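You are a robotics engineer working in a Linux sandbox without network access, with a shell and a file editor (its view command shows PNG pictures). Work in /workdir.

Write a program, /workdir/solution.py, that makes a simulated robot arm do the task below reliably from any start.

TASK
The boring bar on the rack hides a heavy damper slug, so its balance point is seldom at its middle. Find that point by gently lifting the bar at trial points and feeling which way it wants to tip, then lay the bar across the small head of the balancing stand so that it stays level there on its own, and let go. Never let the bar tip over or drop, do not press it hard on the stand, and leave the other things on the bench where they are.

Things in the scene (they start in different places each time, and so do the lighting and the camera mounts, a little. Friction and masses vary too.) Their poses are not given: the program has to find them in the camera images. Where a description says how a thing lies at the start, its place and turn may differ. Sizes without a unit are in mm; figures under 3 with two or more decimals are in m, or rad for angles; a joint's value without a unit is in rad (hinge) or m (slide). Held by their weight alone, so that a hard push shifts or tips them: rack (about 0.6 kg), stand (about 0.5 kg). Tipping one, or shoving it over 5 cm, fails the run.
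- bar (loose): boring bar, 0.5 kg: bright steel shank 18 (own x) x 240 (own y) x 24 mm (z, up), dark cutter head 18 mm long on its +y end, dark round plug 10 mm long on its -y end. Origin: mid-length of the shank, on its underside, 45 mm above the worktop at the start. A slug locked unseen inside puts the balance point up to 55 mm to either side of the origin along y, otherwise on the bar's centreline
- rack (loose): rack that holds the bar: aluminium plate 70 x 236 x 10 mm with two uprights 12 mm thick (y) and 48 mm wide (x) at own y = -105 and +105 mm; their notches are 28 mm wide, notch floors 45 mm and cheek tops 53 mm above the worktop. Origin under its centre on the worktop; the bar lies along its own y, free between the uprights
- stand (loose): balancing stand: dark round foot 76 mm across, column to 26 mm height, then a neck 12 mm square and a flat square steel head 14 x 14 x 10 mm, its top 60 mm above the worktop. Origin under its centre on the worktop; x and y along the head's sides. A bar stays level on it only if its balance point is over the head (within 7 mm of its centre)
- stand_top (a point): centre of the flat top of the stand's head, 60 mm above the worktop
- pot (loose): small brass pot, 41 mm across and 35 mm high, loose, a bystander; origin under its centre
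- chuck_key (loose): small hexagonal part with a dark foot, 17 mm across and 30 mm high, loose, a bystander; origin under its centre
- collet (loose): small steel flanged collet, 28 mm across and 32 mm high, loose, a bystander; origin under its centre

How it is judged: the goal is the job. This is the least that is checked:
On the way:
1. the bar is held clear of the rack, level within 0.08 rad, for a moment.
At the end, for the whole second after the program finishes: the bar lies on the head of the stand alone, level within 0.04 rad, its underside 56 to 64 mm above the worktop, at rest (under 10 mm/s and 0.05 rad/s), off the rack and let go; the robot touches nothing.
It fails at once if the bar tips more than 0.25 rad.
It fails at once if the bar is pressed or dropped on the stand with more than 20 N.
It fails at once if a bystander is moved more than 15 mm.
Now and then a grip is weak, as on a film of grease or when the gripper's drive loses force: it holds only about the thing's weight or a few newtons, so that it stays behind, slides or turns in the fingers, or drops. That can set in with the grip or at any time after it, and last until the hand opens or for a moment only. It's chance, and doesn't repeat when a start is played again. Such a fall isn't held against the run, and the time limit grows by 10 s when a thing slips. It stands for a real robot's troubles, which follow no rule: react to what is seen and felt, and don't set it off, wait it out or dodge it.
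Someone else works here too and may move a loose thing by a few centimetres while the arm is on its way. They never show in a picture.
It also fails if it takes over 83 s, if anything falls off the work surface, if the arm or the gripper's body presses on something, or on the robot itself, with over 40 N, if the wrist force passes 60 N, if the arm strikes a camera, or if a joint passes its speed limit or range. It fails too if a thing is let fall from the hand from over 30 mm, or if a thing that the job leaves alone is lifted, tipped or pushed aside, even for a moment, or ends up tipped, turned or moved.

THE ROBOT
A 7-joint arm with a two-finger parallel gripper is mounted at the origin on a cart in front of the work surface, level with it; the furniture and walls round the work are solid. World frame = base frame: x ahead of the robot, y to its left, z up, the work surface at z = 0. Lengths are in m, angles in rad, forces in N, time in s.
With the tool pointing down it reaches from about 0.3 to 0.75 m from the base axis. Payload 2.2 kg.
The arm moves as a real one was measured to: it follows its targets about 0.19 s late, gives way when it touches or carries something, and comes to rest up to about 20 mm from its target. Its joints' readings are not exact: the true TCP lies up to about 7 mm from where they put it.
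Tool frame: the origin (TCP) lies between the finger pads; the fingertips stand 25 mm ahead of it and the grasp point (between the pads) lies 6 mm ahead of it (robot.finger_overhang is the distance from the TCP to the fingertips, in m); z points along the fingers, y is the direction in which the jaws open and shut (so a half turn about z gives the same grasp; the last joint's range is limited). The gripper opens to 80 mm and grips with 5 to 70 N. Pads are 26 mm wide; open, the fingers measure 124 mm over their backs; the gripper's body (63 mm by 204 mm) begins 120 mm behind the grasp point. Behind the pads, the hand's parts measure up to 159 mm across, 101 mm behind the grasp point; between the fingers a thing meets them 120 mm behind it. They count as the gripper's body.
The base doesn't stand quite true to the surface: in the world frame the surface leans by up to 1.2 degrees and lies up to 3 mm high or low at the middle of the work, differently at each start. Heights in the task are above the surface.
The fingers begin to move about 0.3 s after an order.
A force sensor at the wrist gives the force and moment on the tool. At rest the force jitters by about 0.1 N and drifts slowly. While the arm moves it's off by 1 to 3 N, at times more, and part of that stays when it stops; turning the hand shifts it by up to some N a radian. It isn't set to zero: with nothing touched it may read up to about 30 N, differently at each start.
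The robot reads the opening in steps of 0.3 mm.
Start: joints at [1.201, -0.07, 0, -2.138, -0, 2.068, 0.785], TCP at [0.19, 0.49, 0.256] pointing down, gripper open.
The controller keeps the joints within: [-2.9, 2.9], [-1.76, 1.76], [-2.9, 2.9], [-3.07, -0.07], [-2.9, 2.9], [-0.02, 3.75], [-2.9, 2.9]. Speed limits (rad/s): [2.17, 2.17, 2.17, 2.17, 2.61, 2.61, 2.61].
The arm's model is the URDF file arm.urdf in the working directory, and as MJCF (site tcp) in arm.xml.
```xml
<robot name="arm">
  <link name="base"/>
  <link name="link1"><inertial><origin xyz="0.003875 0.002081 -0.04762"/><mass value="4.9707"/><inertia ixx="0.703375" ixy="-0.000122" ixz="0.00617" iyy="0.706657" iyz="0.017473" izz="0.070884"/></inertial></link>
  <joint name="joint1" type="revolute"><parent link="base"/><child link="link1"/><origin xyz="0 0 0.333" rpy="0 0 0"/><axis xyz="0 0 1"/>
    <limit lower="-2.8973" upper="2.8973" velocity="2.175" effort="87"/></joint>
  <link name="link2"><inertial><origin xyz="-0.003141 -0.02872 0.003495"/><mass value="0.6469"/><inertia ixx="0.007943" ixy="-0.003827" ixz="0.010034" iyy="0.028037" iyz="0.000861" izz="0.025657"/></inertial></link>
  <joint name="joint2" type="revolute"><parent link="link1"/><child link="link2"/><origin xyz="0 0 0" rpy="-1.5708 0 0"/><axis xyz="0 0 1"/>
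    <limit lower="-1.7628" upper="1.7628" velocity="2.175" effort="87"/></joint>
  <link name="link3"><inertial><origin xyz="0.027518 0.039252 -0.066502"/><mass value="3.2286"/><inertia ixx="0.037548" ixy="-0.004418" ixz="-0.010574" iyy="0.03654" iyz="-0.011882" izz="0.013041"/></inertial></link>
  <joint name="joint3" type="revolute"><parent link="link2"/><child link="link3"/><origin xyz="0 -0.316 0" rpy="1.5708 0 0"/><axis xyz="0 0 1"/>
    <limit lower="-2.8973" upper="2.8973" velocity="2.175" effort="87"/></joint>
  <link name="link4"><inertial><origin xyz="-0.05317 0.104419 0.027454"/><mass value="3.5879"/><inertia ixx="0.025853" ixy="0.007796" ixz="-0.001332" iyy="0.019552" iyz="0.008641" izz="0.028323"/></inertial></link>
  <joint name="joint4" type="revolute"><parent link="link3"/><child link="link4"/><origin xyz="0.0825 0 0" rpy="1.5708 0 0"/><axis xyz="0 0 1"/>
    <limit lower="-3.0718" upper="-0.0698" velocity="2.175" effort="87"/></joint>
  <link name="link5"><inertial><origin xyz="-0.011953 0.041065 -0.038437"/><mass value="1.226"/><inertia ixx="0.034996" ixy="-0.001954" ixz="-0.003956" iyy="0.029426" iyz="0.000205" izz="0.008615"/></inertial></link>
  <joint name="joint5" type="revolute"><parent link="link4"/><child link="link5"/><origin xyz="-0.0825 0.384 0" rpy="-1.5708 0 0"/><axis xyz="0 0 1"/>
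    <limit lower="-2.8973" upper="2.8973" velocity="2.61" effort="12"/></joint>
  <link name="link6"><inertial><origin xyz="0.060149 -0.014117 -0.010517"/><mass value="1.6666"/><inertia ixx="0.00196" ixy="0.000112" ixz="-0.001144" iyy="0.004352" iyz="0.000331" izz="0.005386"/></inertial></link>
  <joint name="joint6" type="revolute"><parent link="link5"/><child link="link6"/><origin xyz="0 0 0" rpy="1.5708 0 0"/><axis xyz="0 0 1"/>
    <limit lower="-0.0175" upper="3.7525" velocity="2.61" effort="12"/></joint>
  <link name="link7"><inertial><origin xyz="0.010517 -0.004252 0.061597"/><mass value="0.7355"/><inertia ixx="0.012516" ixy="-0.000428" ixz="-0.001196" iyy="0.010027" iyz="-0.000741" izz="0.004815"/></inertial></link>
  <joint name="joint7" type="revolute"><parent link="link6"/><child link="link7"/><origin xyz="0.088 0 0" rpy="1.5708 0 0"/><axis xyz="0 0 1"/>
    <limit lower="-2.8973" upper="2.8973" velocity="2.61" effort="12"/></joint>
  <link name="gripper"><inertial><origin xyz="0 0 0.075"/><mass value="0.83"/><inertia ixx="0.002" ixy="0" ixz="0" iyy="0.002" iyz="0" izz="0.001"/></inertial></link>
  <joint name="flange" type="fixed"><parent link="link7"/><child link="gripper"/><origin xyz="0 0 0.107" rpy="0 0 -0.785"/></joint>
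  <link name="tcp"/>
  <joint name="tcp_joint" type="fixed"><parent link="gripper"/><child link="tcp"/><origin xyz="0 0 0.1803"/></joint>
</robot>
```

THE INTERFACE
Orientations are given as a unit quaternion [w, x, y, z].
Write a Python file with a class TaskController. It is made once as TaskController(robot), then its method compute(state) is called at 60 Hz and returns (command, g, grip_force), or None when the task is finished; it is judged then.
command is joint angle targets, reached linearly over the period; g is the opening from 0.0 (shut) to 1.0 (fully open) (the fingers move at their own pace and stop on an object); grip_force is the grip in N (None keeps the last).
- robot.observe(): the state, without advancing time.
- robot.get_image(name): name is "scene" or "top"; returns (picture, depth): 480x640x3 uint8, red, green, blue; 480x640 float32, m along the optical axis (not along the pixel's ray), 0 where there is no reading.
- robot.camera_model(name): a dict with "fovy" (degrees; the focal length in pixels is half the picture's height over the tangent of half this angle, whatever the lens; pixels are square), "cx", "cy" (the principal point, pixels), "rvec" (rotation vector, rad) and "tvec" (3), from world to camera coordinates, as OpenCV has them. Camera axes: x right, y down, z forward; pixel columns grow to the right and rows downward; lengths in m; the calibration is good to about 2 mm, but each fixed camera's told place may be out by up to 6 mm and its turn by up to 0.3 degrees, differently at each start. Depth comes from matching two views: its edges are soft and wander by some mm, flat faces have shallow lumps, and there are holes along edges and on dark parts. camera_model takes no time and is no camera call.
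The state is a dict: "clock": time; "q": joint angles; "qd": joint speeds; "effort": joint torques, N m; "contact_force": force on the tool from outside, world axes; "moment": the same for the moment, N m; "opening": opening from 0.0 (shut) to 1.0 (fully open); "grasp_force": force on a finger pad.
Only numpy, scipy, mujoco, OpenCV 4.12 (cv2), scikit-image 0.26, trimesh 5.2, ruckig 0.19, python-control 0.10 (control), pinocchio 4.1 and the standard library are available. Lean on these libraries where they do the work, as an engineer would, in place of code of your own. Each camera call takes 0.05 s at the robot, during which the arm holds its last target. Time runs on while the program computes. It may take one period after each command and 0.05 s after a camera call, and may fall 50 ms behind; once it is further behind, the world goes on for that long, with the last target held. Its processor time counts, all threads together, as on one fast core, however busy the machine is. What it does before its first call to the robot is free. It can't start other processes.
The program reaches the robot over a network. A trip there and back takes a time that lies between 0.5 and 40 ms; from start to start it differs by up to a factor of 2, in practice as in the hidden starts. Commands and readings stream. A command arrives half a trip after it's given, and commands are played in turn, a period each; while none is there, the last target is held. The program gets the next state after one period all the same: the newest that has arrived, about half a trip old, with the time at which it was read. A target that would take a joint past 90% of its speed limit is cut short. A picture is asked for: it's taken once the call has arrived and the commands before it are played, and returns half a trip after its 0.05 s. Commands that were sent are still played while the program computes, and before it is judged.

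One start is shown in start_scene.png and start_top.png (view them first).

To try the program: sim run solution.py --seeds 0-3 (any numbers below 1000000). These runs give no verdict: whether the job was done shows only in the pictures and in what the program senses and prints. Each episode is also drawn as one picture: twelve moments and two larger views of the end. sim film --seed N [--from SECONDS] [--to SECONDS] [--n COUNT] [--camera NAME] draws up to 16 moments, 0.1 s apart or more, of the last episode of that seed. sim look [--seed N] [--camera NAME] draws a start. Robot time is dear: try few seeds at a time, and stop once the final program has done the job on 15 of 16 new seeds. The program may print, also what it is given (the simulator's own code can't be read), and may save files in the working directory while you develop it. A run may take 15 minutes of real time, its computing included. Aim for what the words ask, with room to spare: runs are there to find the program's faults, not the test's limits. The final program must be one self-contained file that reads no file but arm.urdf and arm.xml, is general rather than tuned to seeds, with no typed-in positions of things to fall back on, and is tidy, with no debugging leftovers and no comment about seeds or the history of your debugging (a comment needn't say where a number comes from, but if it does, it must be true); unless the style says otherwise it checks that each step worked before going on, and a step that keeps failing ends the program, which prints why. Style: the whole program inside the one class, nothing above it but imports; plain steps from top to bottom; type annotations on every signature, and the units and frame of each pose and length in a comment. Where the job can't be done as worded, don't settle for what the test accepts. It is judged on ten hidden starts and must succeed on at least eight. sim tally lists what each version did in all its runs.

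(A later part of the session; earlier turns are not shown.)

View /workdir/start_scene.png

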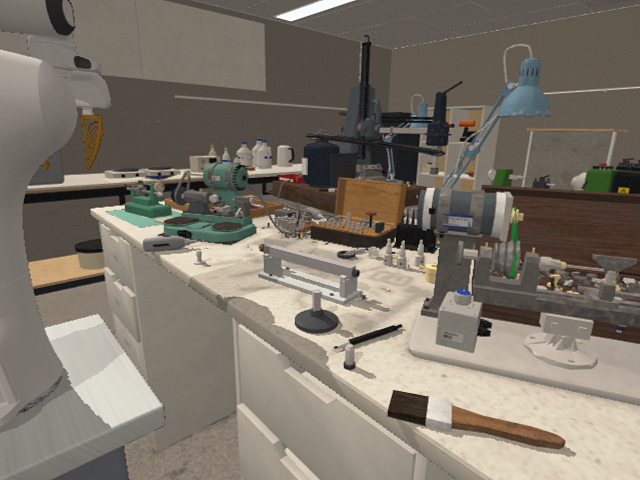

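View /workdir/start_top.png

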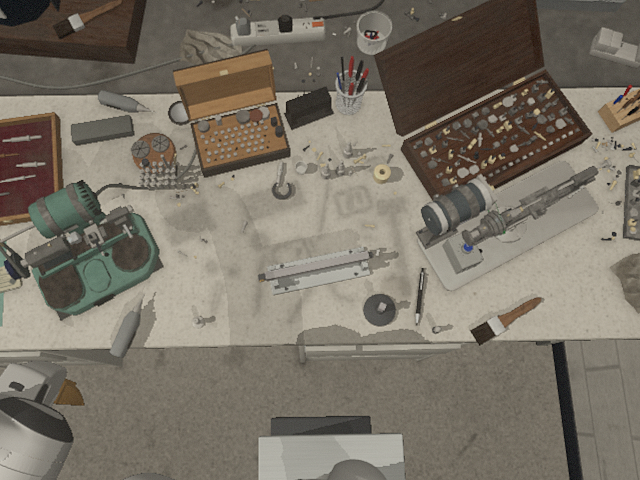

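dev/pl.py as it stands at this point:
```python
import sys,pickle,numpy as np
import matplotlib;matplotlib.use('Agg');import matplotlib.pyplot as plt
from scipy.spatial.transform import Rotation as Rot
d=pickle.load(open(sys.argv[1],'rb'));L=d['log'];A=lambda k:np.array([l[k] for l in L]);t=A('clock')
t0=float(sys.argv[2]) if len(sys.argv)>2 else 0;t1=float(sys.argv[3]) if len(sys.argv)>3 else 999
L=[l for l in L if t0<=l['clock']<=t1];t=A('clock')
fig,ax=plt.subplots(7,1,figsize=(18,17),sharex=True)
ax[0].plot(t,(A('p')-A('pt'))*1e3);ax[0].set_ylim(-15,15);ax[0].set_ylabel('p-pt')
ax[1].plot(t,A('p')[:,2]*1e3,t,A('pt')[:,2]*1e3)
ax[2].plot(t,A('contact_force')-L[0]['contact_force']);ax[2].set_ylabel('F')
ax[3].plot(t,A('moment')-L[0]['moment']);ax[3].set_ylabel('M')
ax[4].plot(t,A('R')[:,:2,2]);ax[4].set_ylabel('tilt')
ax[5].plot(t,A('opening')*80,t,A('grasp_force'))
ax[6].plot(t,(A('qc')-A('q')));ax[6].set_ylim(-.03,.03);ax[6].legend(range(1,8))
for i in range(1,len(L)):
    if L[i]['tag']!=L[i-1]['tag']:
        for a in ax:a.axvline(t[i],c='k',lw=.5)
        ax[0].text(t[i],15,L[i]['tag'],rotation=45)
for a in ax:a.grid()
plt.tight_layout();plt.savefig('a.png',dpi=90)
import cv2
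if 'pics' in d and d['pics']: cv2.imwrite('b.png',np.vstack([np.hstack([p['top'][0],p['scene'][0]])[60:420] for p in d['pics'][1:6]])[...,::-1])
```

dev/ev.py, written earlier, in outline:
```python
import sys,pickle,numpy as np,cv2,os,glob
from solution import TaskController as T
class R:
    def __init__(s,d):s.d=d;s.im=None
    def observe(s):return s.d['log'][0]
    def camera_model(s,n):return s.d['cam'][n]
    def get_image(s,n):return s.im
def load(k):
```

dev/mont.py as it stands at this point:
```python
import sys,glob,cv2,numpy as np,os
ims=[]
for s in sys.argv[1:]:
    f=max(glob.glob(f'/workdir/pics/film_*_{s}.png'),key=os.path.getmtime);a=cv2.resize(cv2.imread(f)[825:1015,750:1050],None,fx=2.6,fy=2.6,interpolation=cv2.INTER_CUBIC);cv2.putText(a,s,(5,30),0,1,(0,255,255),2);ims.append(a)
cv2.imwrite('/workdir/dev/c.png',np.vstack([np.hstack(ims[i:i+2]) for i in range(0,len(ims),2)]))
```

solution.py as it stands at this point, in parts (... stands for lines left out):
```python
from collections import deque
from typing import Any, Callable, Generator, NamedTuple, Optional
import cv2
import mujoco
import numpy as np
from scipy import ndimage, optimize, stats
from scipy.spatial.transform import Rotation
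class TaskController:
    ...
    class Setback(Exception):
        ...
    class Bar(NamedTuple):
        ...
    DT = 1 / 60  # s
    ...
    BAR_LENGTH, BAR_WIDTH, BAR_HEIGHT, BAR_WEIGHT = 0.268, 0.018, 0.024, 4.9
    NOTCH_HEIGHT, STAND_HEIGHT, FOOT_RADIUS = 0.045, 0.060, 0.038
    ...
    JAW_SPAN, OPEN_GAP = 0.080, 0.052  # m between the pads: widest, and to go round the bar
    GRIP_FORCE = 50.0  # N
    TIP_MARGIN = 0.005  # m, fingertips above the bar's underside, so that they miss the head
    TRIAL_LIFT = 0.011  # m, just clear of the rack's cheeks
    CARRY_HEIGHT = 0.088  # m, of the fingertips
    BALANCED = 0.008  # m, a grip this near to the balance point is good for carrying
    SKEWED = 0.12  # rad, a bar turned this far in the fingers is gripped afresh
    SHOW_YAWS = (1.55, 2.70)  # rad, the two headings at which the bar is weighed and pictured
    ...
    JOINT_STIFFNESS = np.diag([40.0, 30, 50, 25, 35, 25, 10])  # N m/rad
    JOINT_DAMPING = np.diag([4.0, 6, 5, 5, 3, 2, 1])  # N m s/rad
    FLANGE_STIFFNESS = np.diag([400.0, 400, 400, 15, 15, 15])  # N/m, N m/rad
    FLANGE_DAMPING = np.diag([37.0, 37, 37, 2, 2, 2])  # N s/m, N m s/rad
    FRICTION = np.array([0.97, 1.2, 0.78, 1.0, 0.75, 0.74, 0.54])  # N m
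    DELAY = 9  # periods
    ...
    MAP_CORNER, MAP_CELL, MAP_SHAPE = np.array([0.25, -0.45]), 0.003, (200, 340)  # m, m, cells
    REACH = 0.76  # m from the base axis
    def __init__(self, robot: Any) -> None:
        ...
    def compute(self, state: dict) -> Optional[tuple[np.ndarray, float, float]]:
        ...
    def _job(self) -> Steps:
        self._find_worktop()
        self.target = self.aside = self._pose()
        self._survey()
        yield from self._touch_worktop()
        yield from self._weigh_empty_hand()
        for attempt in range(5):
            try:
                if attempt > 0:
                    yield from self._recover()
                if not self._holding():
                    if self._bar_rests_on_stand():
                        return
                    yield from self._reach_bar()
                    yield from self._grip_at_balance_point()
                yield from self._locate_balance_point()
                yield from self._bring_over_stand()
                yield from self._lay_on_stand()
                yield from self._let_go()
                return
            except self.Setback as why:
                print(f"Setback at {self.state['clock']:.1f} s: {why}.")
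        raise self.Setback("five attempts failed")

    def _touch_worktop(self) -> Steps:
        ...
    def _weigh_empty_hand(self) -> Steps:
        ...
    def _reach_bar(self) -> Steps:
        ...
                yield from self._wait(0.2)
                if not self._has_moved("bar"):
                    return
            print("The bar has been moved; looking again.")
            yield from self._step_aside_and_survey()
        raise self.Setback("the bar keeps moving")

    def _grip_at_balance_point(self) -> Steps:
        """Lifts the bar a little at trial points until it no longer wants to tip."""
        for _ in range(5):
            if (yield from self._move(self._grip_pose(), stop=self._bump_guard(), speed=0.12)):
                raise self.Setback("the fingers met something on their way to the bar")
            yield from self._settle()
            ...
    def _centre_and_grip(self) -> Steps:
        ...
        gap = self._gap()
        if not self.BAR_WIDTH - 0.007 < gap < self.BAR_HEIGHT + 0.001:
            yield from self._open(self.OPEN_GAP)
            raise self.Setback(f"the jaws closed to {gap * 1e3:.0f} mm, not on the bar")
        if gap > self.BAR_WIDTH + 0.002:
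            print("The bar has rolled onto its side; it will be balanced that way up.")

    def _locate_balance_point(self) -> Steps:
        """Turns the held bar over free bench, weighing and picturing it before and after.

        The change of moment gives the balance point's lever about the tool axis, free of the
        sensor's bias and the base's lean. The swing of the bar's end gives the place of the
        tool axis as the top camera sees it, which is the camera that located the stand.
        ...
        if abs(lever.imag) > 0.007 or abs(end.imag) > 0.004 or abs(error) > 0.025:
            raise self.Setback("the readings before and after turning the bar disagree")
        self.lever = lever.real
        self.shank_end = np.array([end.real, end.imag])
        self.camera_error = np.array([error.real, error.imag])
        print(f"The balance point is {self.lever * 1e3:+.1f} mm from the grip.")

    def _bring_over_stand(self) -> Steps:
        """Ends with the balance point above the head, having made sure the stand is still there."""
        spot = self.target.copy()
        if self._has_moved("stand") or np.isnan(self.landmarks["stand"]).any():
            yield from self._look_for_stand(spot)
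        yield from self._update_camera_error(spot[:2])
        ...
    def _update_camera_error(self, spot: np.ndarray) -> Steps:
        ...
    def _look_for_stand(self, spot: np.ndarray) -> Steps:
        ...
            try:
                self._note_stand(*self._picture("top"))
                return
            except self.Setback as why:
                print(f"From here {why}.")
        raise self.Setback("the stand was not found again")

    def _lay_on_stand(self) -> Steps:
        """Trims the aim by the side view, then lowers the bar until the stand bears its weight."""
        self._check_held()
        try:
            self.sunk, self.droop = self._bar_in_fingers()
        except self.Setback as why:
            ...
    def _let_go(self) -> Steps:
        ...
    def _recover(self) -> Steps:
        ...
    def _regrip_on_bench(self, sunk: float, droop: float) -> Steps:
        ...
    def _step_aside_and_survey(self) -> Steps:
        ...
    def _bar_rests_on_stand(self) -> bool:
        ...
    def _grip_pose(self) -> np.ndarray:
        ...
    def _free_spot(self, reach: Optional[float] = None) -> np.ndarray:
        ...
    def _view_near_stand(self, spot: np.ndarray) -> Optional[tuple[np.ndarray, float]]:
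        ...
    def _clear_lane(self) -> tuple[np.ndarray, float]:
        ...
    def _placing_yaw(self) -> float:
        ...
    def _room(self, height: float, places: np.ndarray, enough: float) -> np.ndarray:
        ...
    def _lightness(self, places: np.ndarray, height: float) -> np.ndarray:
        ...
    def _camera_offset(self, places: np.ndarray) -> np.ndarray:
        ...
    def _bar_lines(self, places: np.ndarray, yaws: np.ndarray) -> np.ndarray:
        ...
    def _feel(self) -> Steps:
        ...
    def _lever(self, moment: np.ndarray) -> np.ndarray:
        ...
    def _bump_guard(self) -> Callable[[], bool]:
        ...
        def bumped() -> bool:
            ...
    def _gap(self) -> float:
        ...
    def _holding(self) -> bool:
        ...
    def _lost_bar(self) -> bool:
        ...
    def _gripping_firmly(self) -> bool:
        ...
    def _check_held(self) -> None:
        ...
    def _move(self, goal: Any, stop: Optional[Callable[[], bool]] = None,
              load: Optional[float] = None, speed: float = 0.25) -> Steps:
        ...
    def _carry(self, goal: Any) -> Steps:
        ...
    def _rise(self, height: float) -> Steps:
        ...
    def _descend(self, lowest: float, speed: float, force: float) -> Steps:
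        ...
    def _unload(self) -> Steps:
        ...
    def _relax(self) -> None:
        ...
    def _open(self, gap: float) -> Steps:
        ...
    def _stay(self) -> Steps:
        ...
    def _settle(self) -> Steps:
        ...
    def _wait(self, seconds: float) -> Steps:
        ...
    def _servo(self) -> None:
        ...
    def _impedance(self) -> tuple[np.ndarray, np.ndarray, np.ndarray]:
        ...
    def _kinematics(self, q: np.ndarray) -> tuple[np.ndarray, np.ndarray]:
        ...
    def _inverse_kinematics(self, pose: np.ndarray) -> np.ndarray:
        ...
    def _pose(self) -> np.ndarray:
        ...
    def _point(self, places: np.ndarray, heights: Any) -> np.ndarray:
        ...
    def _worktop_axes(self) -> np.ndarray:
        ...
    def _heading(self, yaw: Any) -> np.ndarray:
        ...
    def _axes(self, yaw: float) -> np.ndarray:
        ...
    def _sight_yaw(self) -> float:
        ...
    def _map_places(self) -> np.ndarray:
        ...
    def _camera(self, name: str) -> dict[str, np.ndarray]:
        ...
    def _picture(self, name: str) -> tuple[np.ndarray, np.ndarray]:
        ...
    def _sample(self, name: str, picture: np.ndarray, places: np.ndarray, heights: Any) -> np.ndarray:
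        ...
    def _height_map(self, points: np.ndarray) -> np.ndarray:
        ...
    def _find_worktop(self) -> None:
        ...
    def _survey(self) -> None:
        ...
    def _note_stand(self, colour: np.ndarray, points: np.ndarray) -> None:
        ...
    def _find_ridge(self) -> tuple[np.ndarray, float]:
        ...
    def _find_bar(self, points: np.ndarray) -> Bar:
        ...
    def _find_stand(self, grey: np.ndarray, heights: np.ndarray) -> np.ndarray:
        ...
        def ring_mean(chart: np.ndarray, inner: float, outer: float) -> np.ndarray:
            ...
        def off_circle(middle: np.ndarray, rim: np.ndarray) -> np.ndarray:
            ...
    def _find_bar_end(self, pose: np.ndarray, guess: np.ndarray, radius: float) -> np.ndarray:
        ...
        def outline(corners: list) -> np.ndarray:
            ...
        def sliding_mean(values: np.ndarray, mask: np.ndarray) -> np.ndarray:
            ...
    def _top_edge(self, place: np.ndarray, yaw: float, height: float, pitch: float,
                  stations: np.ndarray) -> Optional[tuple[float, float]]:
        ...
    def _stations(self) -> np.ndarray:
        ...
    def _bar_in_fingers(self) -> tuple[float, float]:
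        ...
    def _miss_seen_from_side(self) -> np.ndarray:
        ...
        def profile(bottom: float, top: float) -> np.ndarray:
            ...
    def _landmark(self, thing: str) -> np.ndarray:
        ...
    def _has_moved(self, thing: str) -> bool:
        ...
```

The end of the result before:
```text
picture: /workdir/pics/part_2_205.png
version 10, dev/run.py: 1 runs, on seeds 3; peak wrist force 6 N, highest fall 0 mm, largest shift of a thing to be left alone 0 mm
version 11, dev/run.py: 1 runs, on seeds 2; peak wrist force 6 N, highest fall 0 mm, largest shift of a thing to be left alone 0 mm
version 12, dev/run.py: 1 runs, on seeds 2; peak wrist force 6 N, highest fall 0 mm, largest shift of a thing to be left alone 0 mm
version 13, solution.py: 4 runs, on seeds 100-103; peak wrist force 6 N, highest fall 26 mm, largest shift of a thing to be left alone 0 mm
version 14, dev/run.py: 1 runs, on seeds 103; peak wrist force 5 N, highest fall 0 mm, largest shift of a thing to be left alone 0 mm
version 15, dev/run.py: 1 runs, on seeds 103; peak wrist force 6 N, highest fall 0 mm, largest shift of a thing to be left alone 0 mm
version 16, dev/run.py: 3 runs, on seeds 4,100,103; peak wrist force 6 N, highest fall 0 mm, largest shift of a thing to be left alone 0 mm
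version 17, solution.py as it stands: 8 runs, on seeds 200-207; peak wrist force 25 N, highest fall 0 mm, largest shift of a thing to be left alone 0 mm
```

```bash
cd /workdir; (cat solution.py; echo; echo "EVAL=0"; cat dev/wrap.py; cat <<'E'
_B2=TaskController
class TaskController(_B2):
    def _recover(self):
        self._picture('top');self._picture('scene')
        raise RuntimeError('stop')
        yield
E
) > dev/run.py; sim run dev/run.py --seeds 205 | grep -v '^  *File'; 
```

View /workdir/pics/part_2_205.png

```text
seed 205: ran (51.47 s, 0.24 s of it while the program computed)
  peaks (forces smoothed over 0.04 s; joint_speed as a share of its limit): {'wrist_N': 19.61, 'joint_speed': 0.76}; upsets: ['stand was moved 21 mm at 19.4 s']
  printed:
    Traceback (most recent call last):
    RuntimeError: stop
      bar [0.551 0.106 0.045 1.787 0.   ]
    Trial lift at +0 mm: 5.2 N, acting +32.7 mm from there.
    Trial lift at +33 mm: 5.4 N, acting -0.2 mm from there.
      in fingers [0.005 0.009]
    The balance point is -1.8 mm from the grip.
    The stand may have been moved; looking again.
      view [ 0.62 -0.06  0.09  2.08  0.    0.85] stand [ 0.64 -0.12] end [-158.9    0.5]
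      drift [0.7 3.8]
      in fingers [ 0.005 -0.001]
    The side view is unclear; going by the top camera alone.
      miss 0.0 lever -1.8 cam [-4.7  4.6] turns 2 yaw off 0.5
    Setback at 49.9 s: the arm did not reach its target.
    log 331824
seed 205 drawn, picture: /workdir/pics/film_45_205.png
1 run
```

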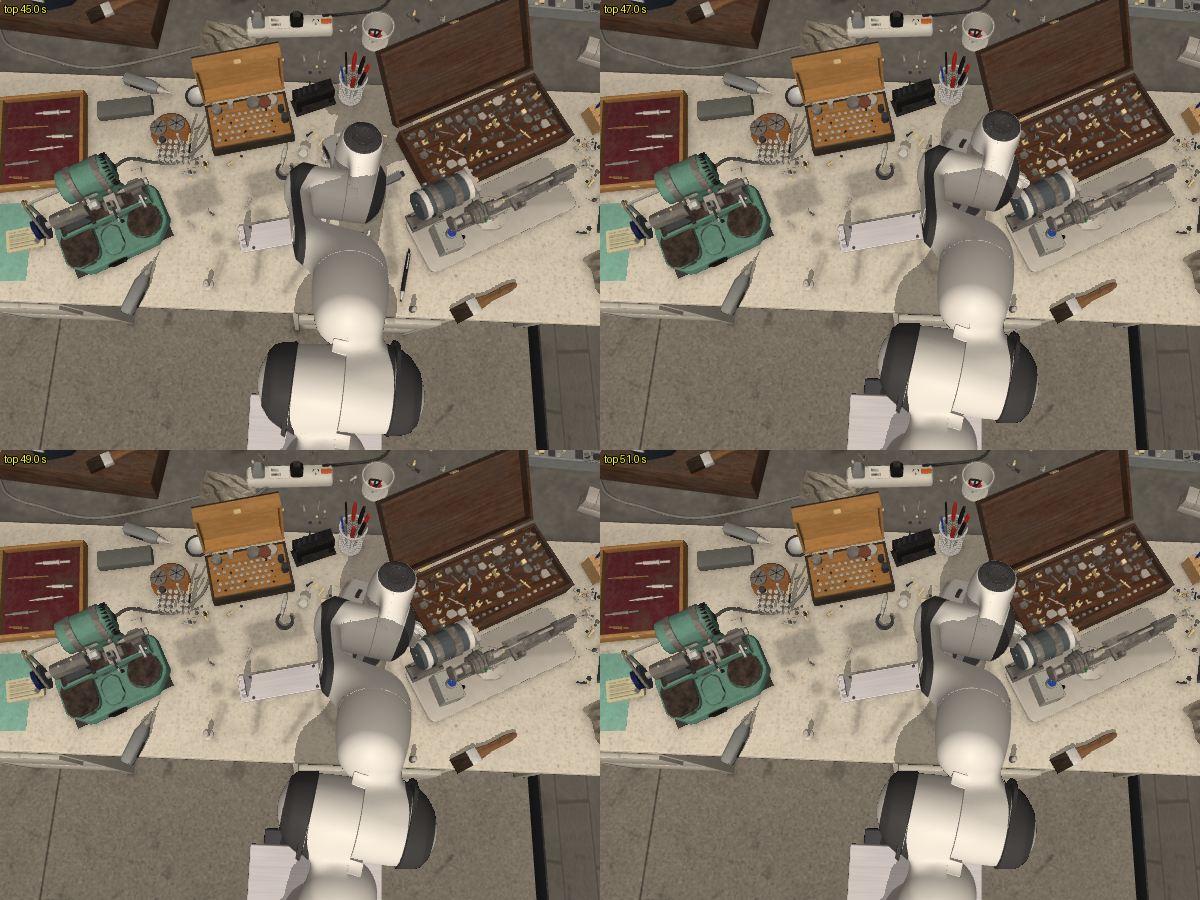

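```bash
cd /workdir/dev; python pl.py r_331824.pkl 43 52; cat > hm.py <<'E'
import sys;sys.path.insert(0,'/workdir/dev')
from ev import *
import matplotlib;matplotlib.use('Agg');import matplotlib.pyplot as plt
d,r,c=load(sys.argv[1])
tops=[s for s in d['shots'] if s['name']=='top'];sc=[s for s in d['shots'] if s['name']=='scene']
print(c.cameras['top']['position'],c.cameras['scene']['position'],c.stand,c.balance)
fig,ax=plt.subplots(2,2,figsize=(20,15))
r.im=tops[1]['im'];H=c._height_map(c._picture('top')[1])
ext=[-.45,-.45+340*.003,.25,.85]
ax[0,0].imshow(H,origin='lower',extent=ext,cmap='nipy_spectral',vmin=-.02,vmax=.25);
r.im=sc[1]['im'];P=c._picture('scene')[1];o=np.argsort(P[:,2]);m=ax[0,1].scatter(P[o,1],P[o,0],c=P[o,2],s=6,cmap='nipy_spectral',vmin=-.02,vmax=.25);plt.colorbar(m)
L=[l for l in d['log'] if l['tag']=='_lay_on_stand'][-1];R_=L['R'];p=L['p']
for a in ax[0]:
    b=p[:2]+np.outer([-.134-c.balance,.134-c.balance],R_[:2,0]);a.plot(b[:,1],b[:,0],'w',lw=3)
    g=p[:2]+np.array([[1,1],[1,-1],[-1,-1],[-1,1],[1,1]])*[.0315,.102]@R_[:2,:2].T;a.plot(g[:,1],g[:,0],'w')
    a.set_xlim(.15,-.45);a.set_ylim(.35,.85);a.set_aspect(1)
ax[1,0].imshow(tops[1]['im'][0][60:330,280:600]);ax[1,1].imshow(sc[-1]['im'][0][130:330,280:540])
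plt.tight_layout();plt.savefig('dev/b.png',dpi=85)
E
python hm.py 331824
```

View /workdir/dev/b.png

View /workdir/dev/a.png

```text
[0.2 0.  1.3] [ 0.  -0.6  0.3] [ 0.6 -0.1] 0.032668416161242636
```

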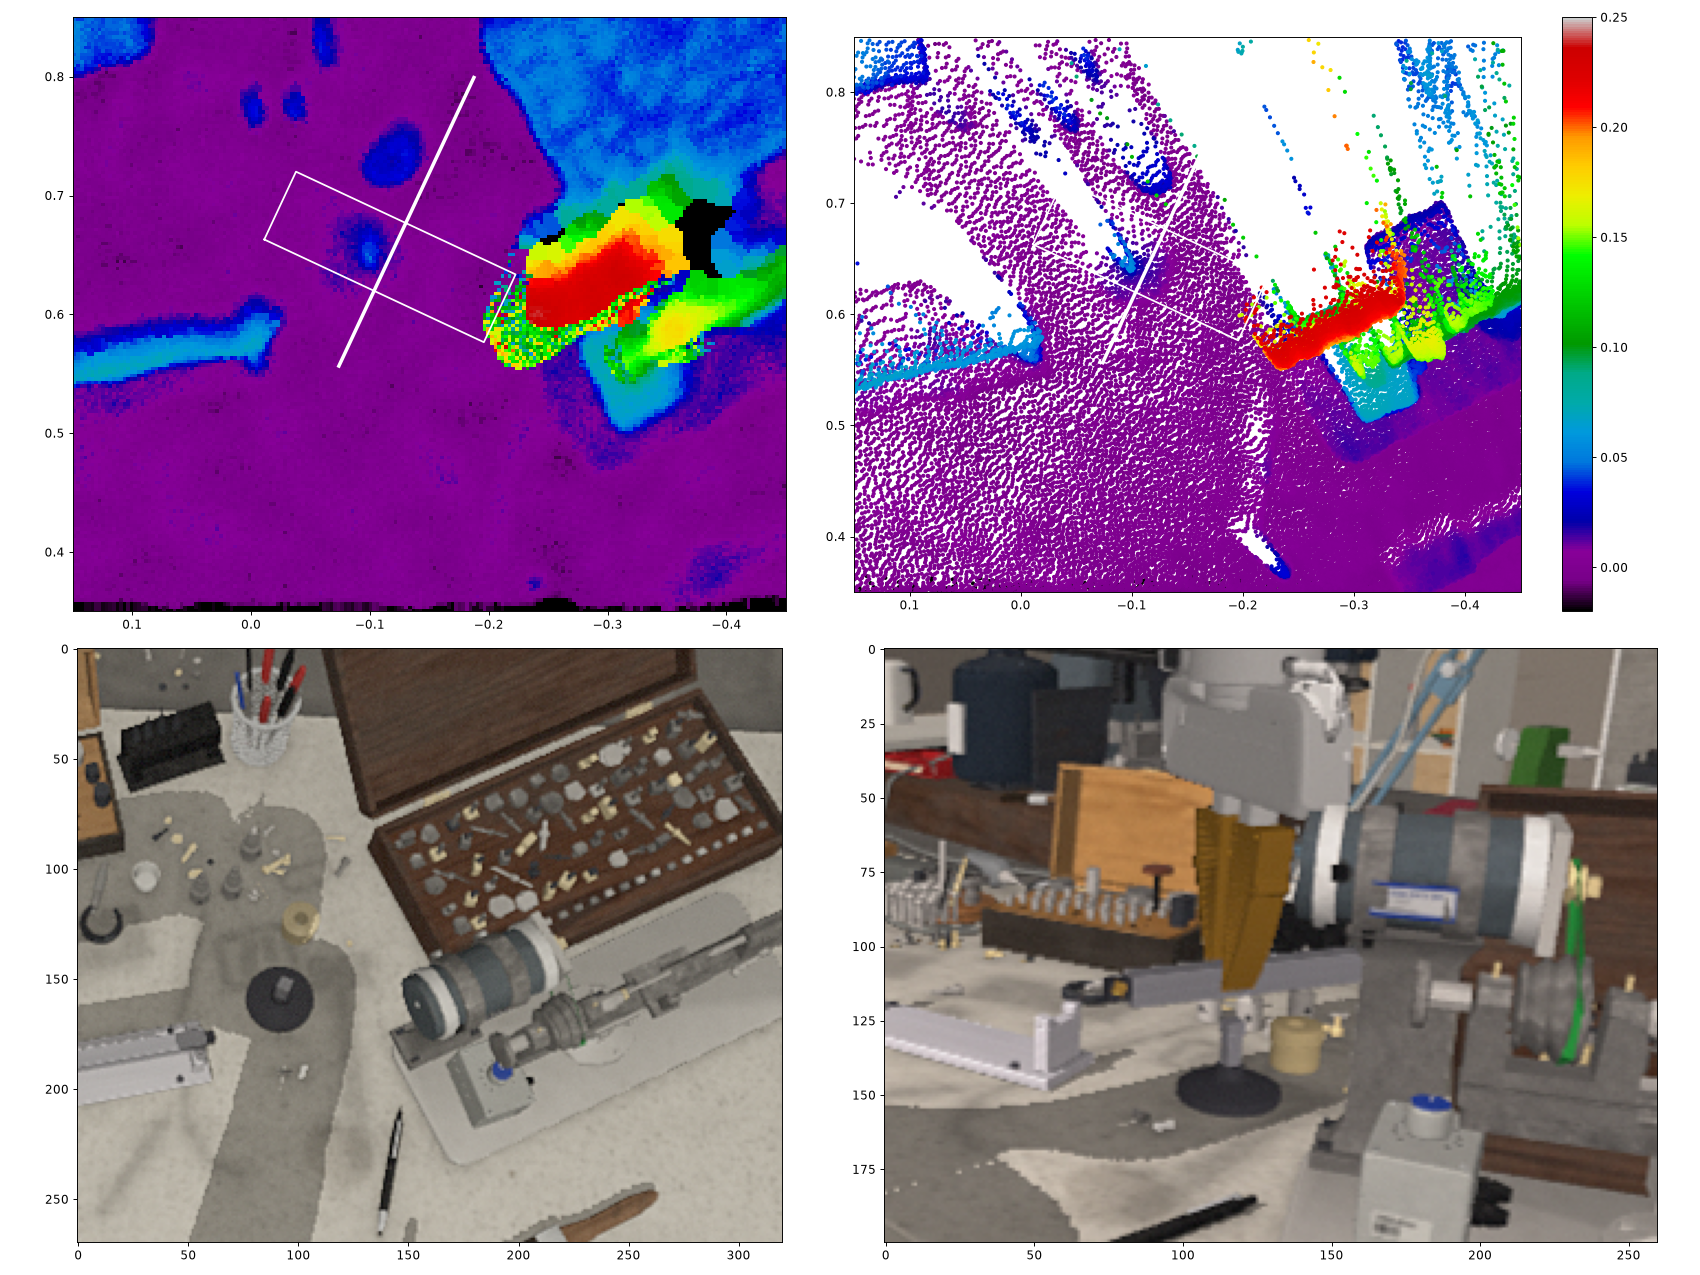

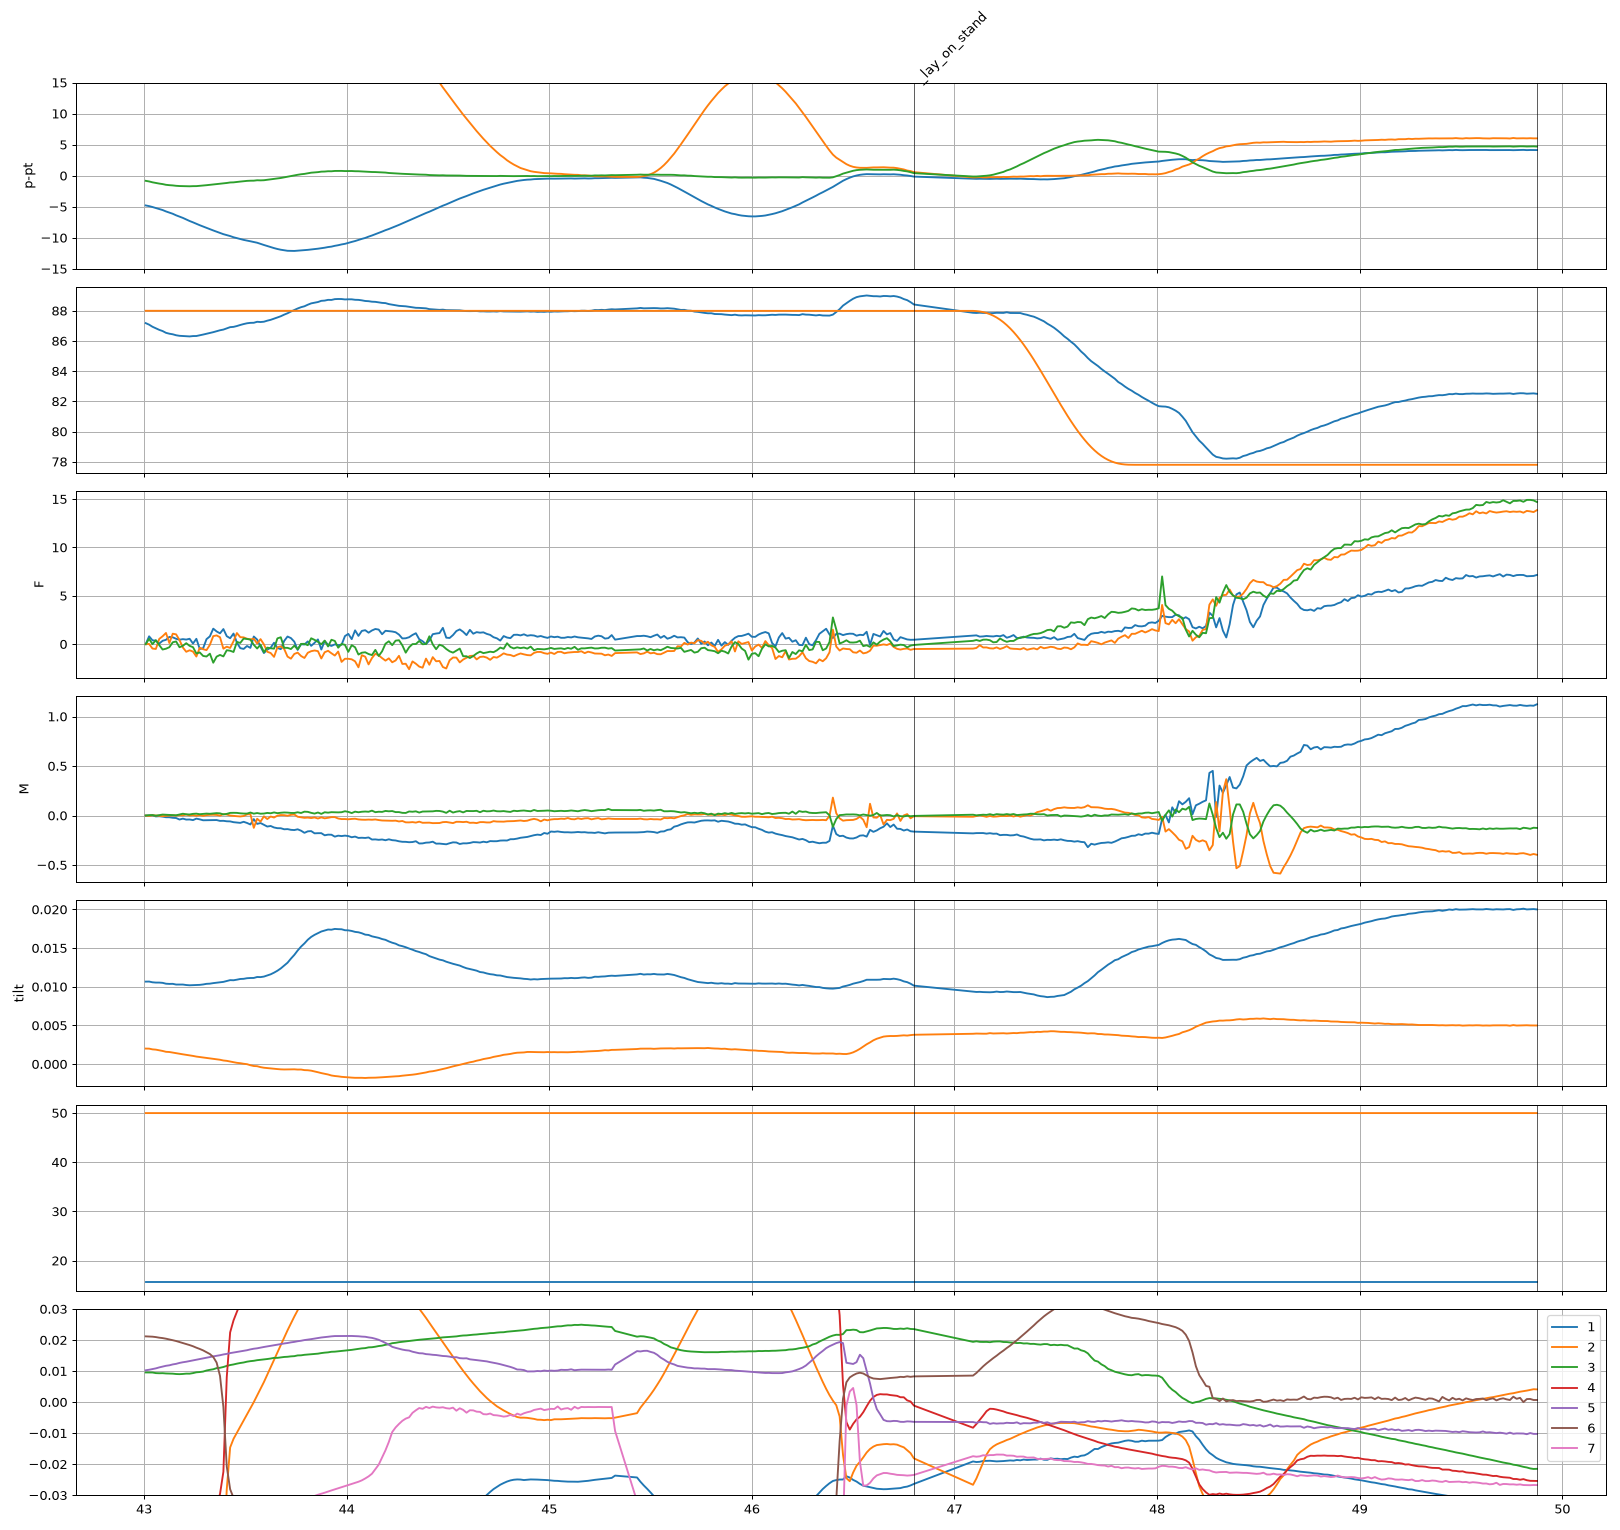

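```bash
cd /workdir; cat > dev/grid.py <<'E'
import sys;sys.path.insert(0,'/workdir/dev')
from ev import *
np.set_printoptions(precision=3)
seen=set()
for f in sorted(glob.glob('dev/r_*.pkl')):
    try:
        d=pickle.load(open(f,'rb'));k=d['keep'];L=d['log']
        F=np.array([l['contact_force'] for l in L if l['tag'] in('_locate_balance_point','_bring_over_stand')][120:])
        g=[l['p'] for l in L if l['tag']=='_grip_at_balance_point'][-1]
        print(f,'stand',k['stand'],'grip',g[:2],'F range',np.ptp(F,axis=0).round(1))
    except Exception as e:print(f,type(e))
d,r,c=load(331824)
tops=[s for s in d['shots'] if s['name']=='top'];r.im=tops[1]['im'];c.bench_heights=c._height_map(c._picture('top')[1])
import matplotlib;matplotlib.use('Agg');import matplotlib.pyplot as plt
fig,ax=plt.subplots(4,4,figsize=(20,14));ax=ax.ravel();i=0
for y in(-.10,-.12,-.135,-.15):
  for x in(.52,.57,.61,.65):
    c.stand=np.array([x,y]);yaws=np.linspace(-1.45,3.1,92)
    box=np.array([[a,b] for a in(-.0315,0,.0315) for b in np.linspace(-.102,.102,9)])
    body=np.array([c._room(.10,c.stand+box@c._axes(w),.1).min()*100 for w in yaws]);ax[i].plot(yaws,body,'k')
    for b,col in((.05,'r'),(0,'g')):
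        c.balance=b;l=c._bar_lines(c.stand,yaws);ax[i].plot(yaws,c._room(.075,l,.1).min(1)*100-9,col)
    ax[i].axvline(c._sight_yaw(),c='b');ax[i].axvline(c._sight_yaw()+np.pi/2,c='c');ax[i].set_title(str(c.stand));ax[i].set_ylim(-10,50);ax[i].grid();i+=1
plt.tight_layout();plt.savefig('dev/b.png',dpi=80)
E
python dev/grid.py
```

View /workdir/dev/b.png

```text
dev/r_103a.pkl stand [ 0.424 -0.106] grip [0.56  0.087] F range [3.5 3.7 3.3]
dev/r_1059400.pkl stand [0.43  0.189] grip [0.569 0.036] F range [2.6 3.1 2.2]
dev/r_149731.pkl stand [0.644 0.076] grip [0.425 0.026] F range [4.  3.1 2.6]
dev/r_331824.pkl stand [ 0.641 -0.119] grip [0.549 0.14 ] F range [2.6 4.1 4.7]
dev/r_461932.pkl stand [0.415 0.029] grip [0.602 0.148] F range [2.9 3.4 6.9]
dev/r_483242.pkl stand [ 0.424 -0.106] grip [0.56  0.087] F range [3.2 3.5 2.7]
dev/r_670517.pkl <class 'ValueError'>
dev/r_681776.pkl stand [0.664 0.184] grip [0.553 0.05 ] F range [3.1 3.1 2.3]
dev/r_685954.pkl stand [0.407 0.148] grip [0.525 0.128] F range [2.4 4.3 2.4]
dev/r_690928.pkl stand [ 0.69  -0.062] grip [ 0.522 -0.048] F range [4.6 3.7 3.4]
dev/r_810153.pkl stand [ 0.629 -0.034] grip [0.426 0.068] F range [3.4 3.8 2.7]
dev/r_830183.pkl stand [0.533 0.127] grip [ 0.633 -0.016] F range [2.4 3.4 2.4]
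dev/r_898915.pkl stand [0.628 0.046] grip [0.443 0.059] F range [4.6 3.6 2.6]
dev/r_first.pkl stand [0.613 0.08 ] grip [ 0.473 -0.094] F range [4.5 4.1 2.4]
```

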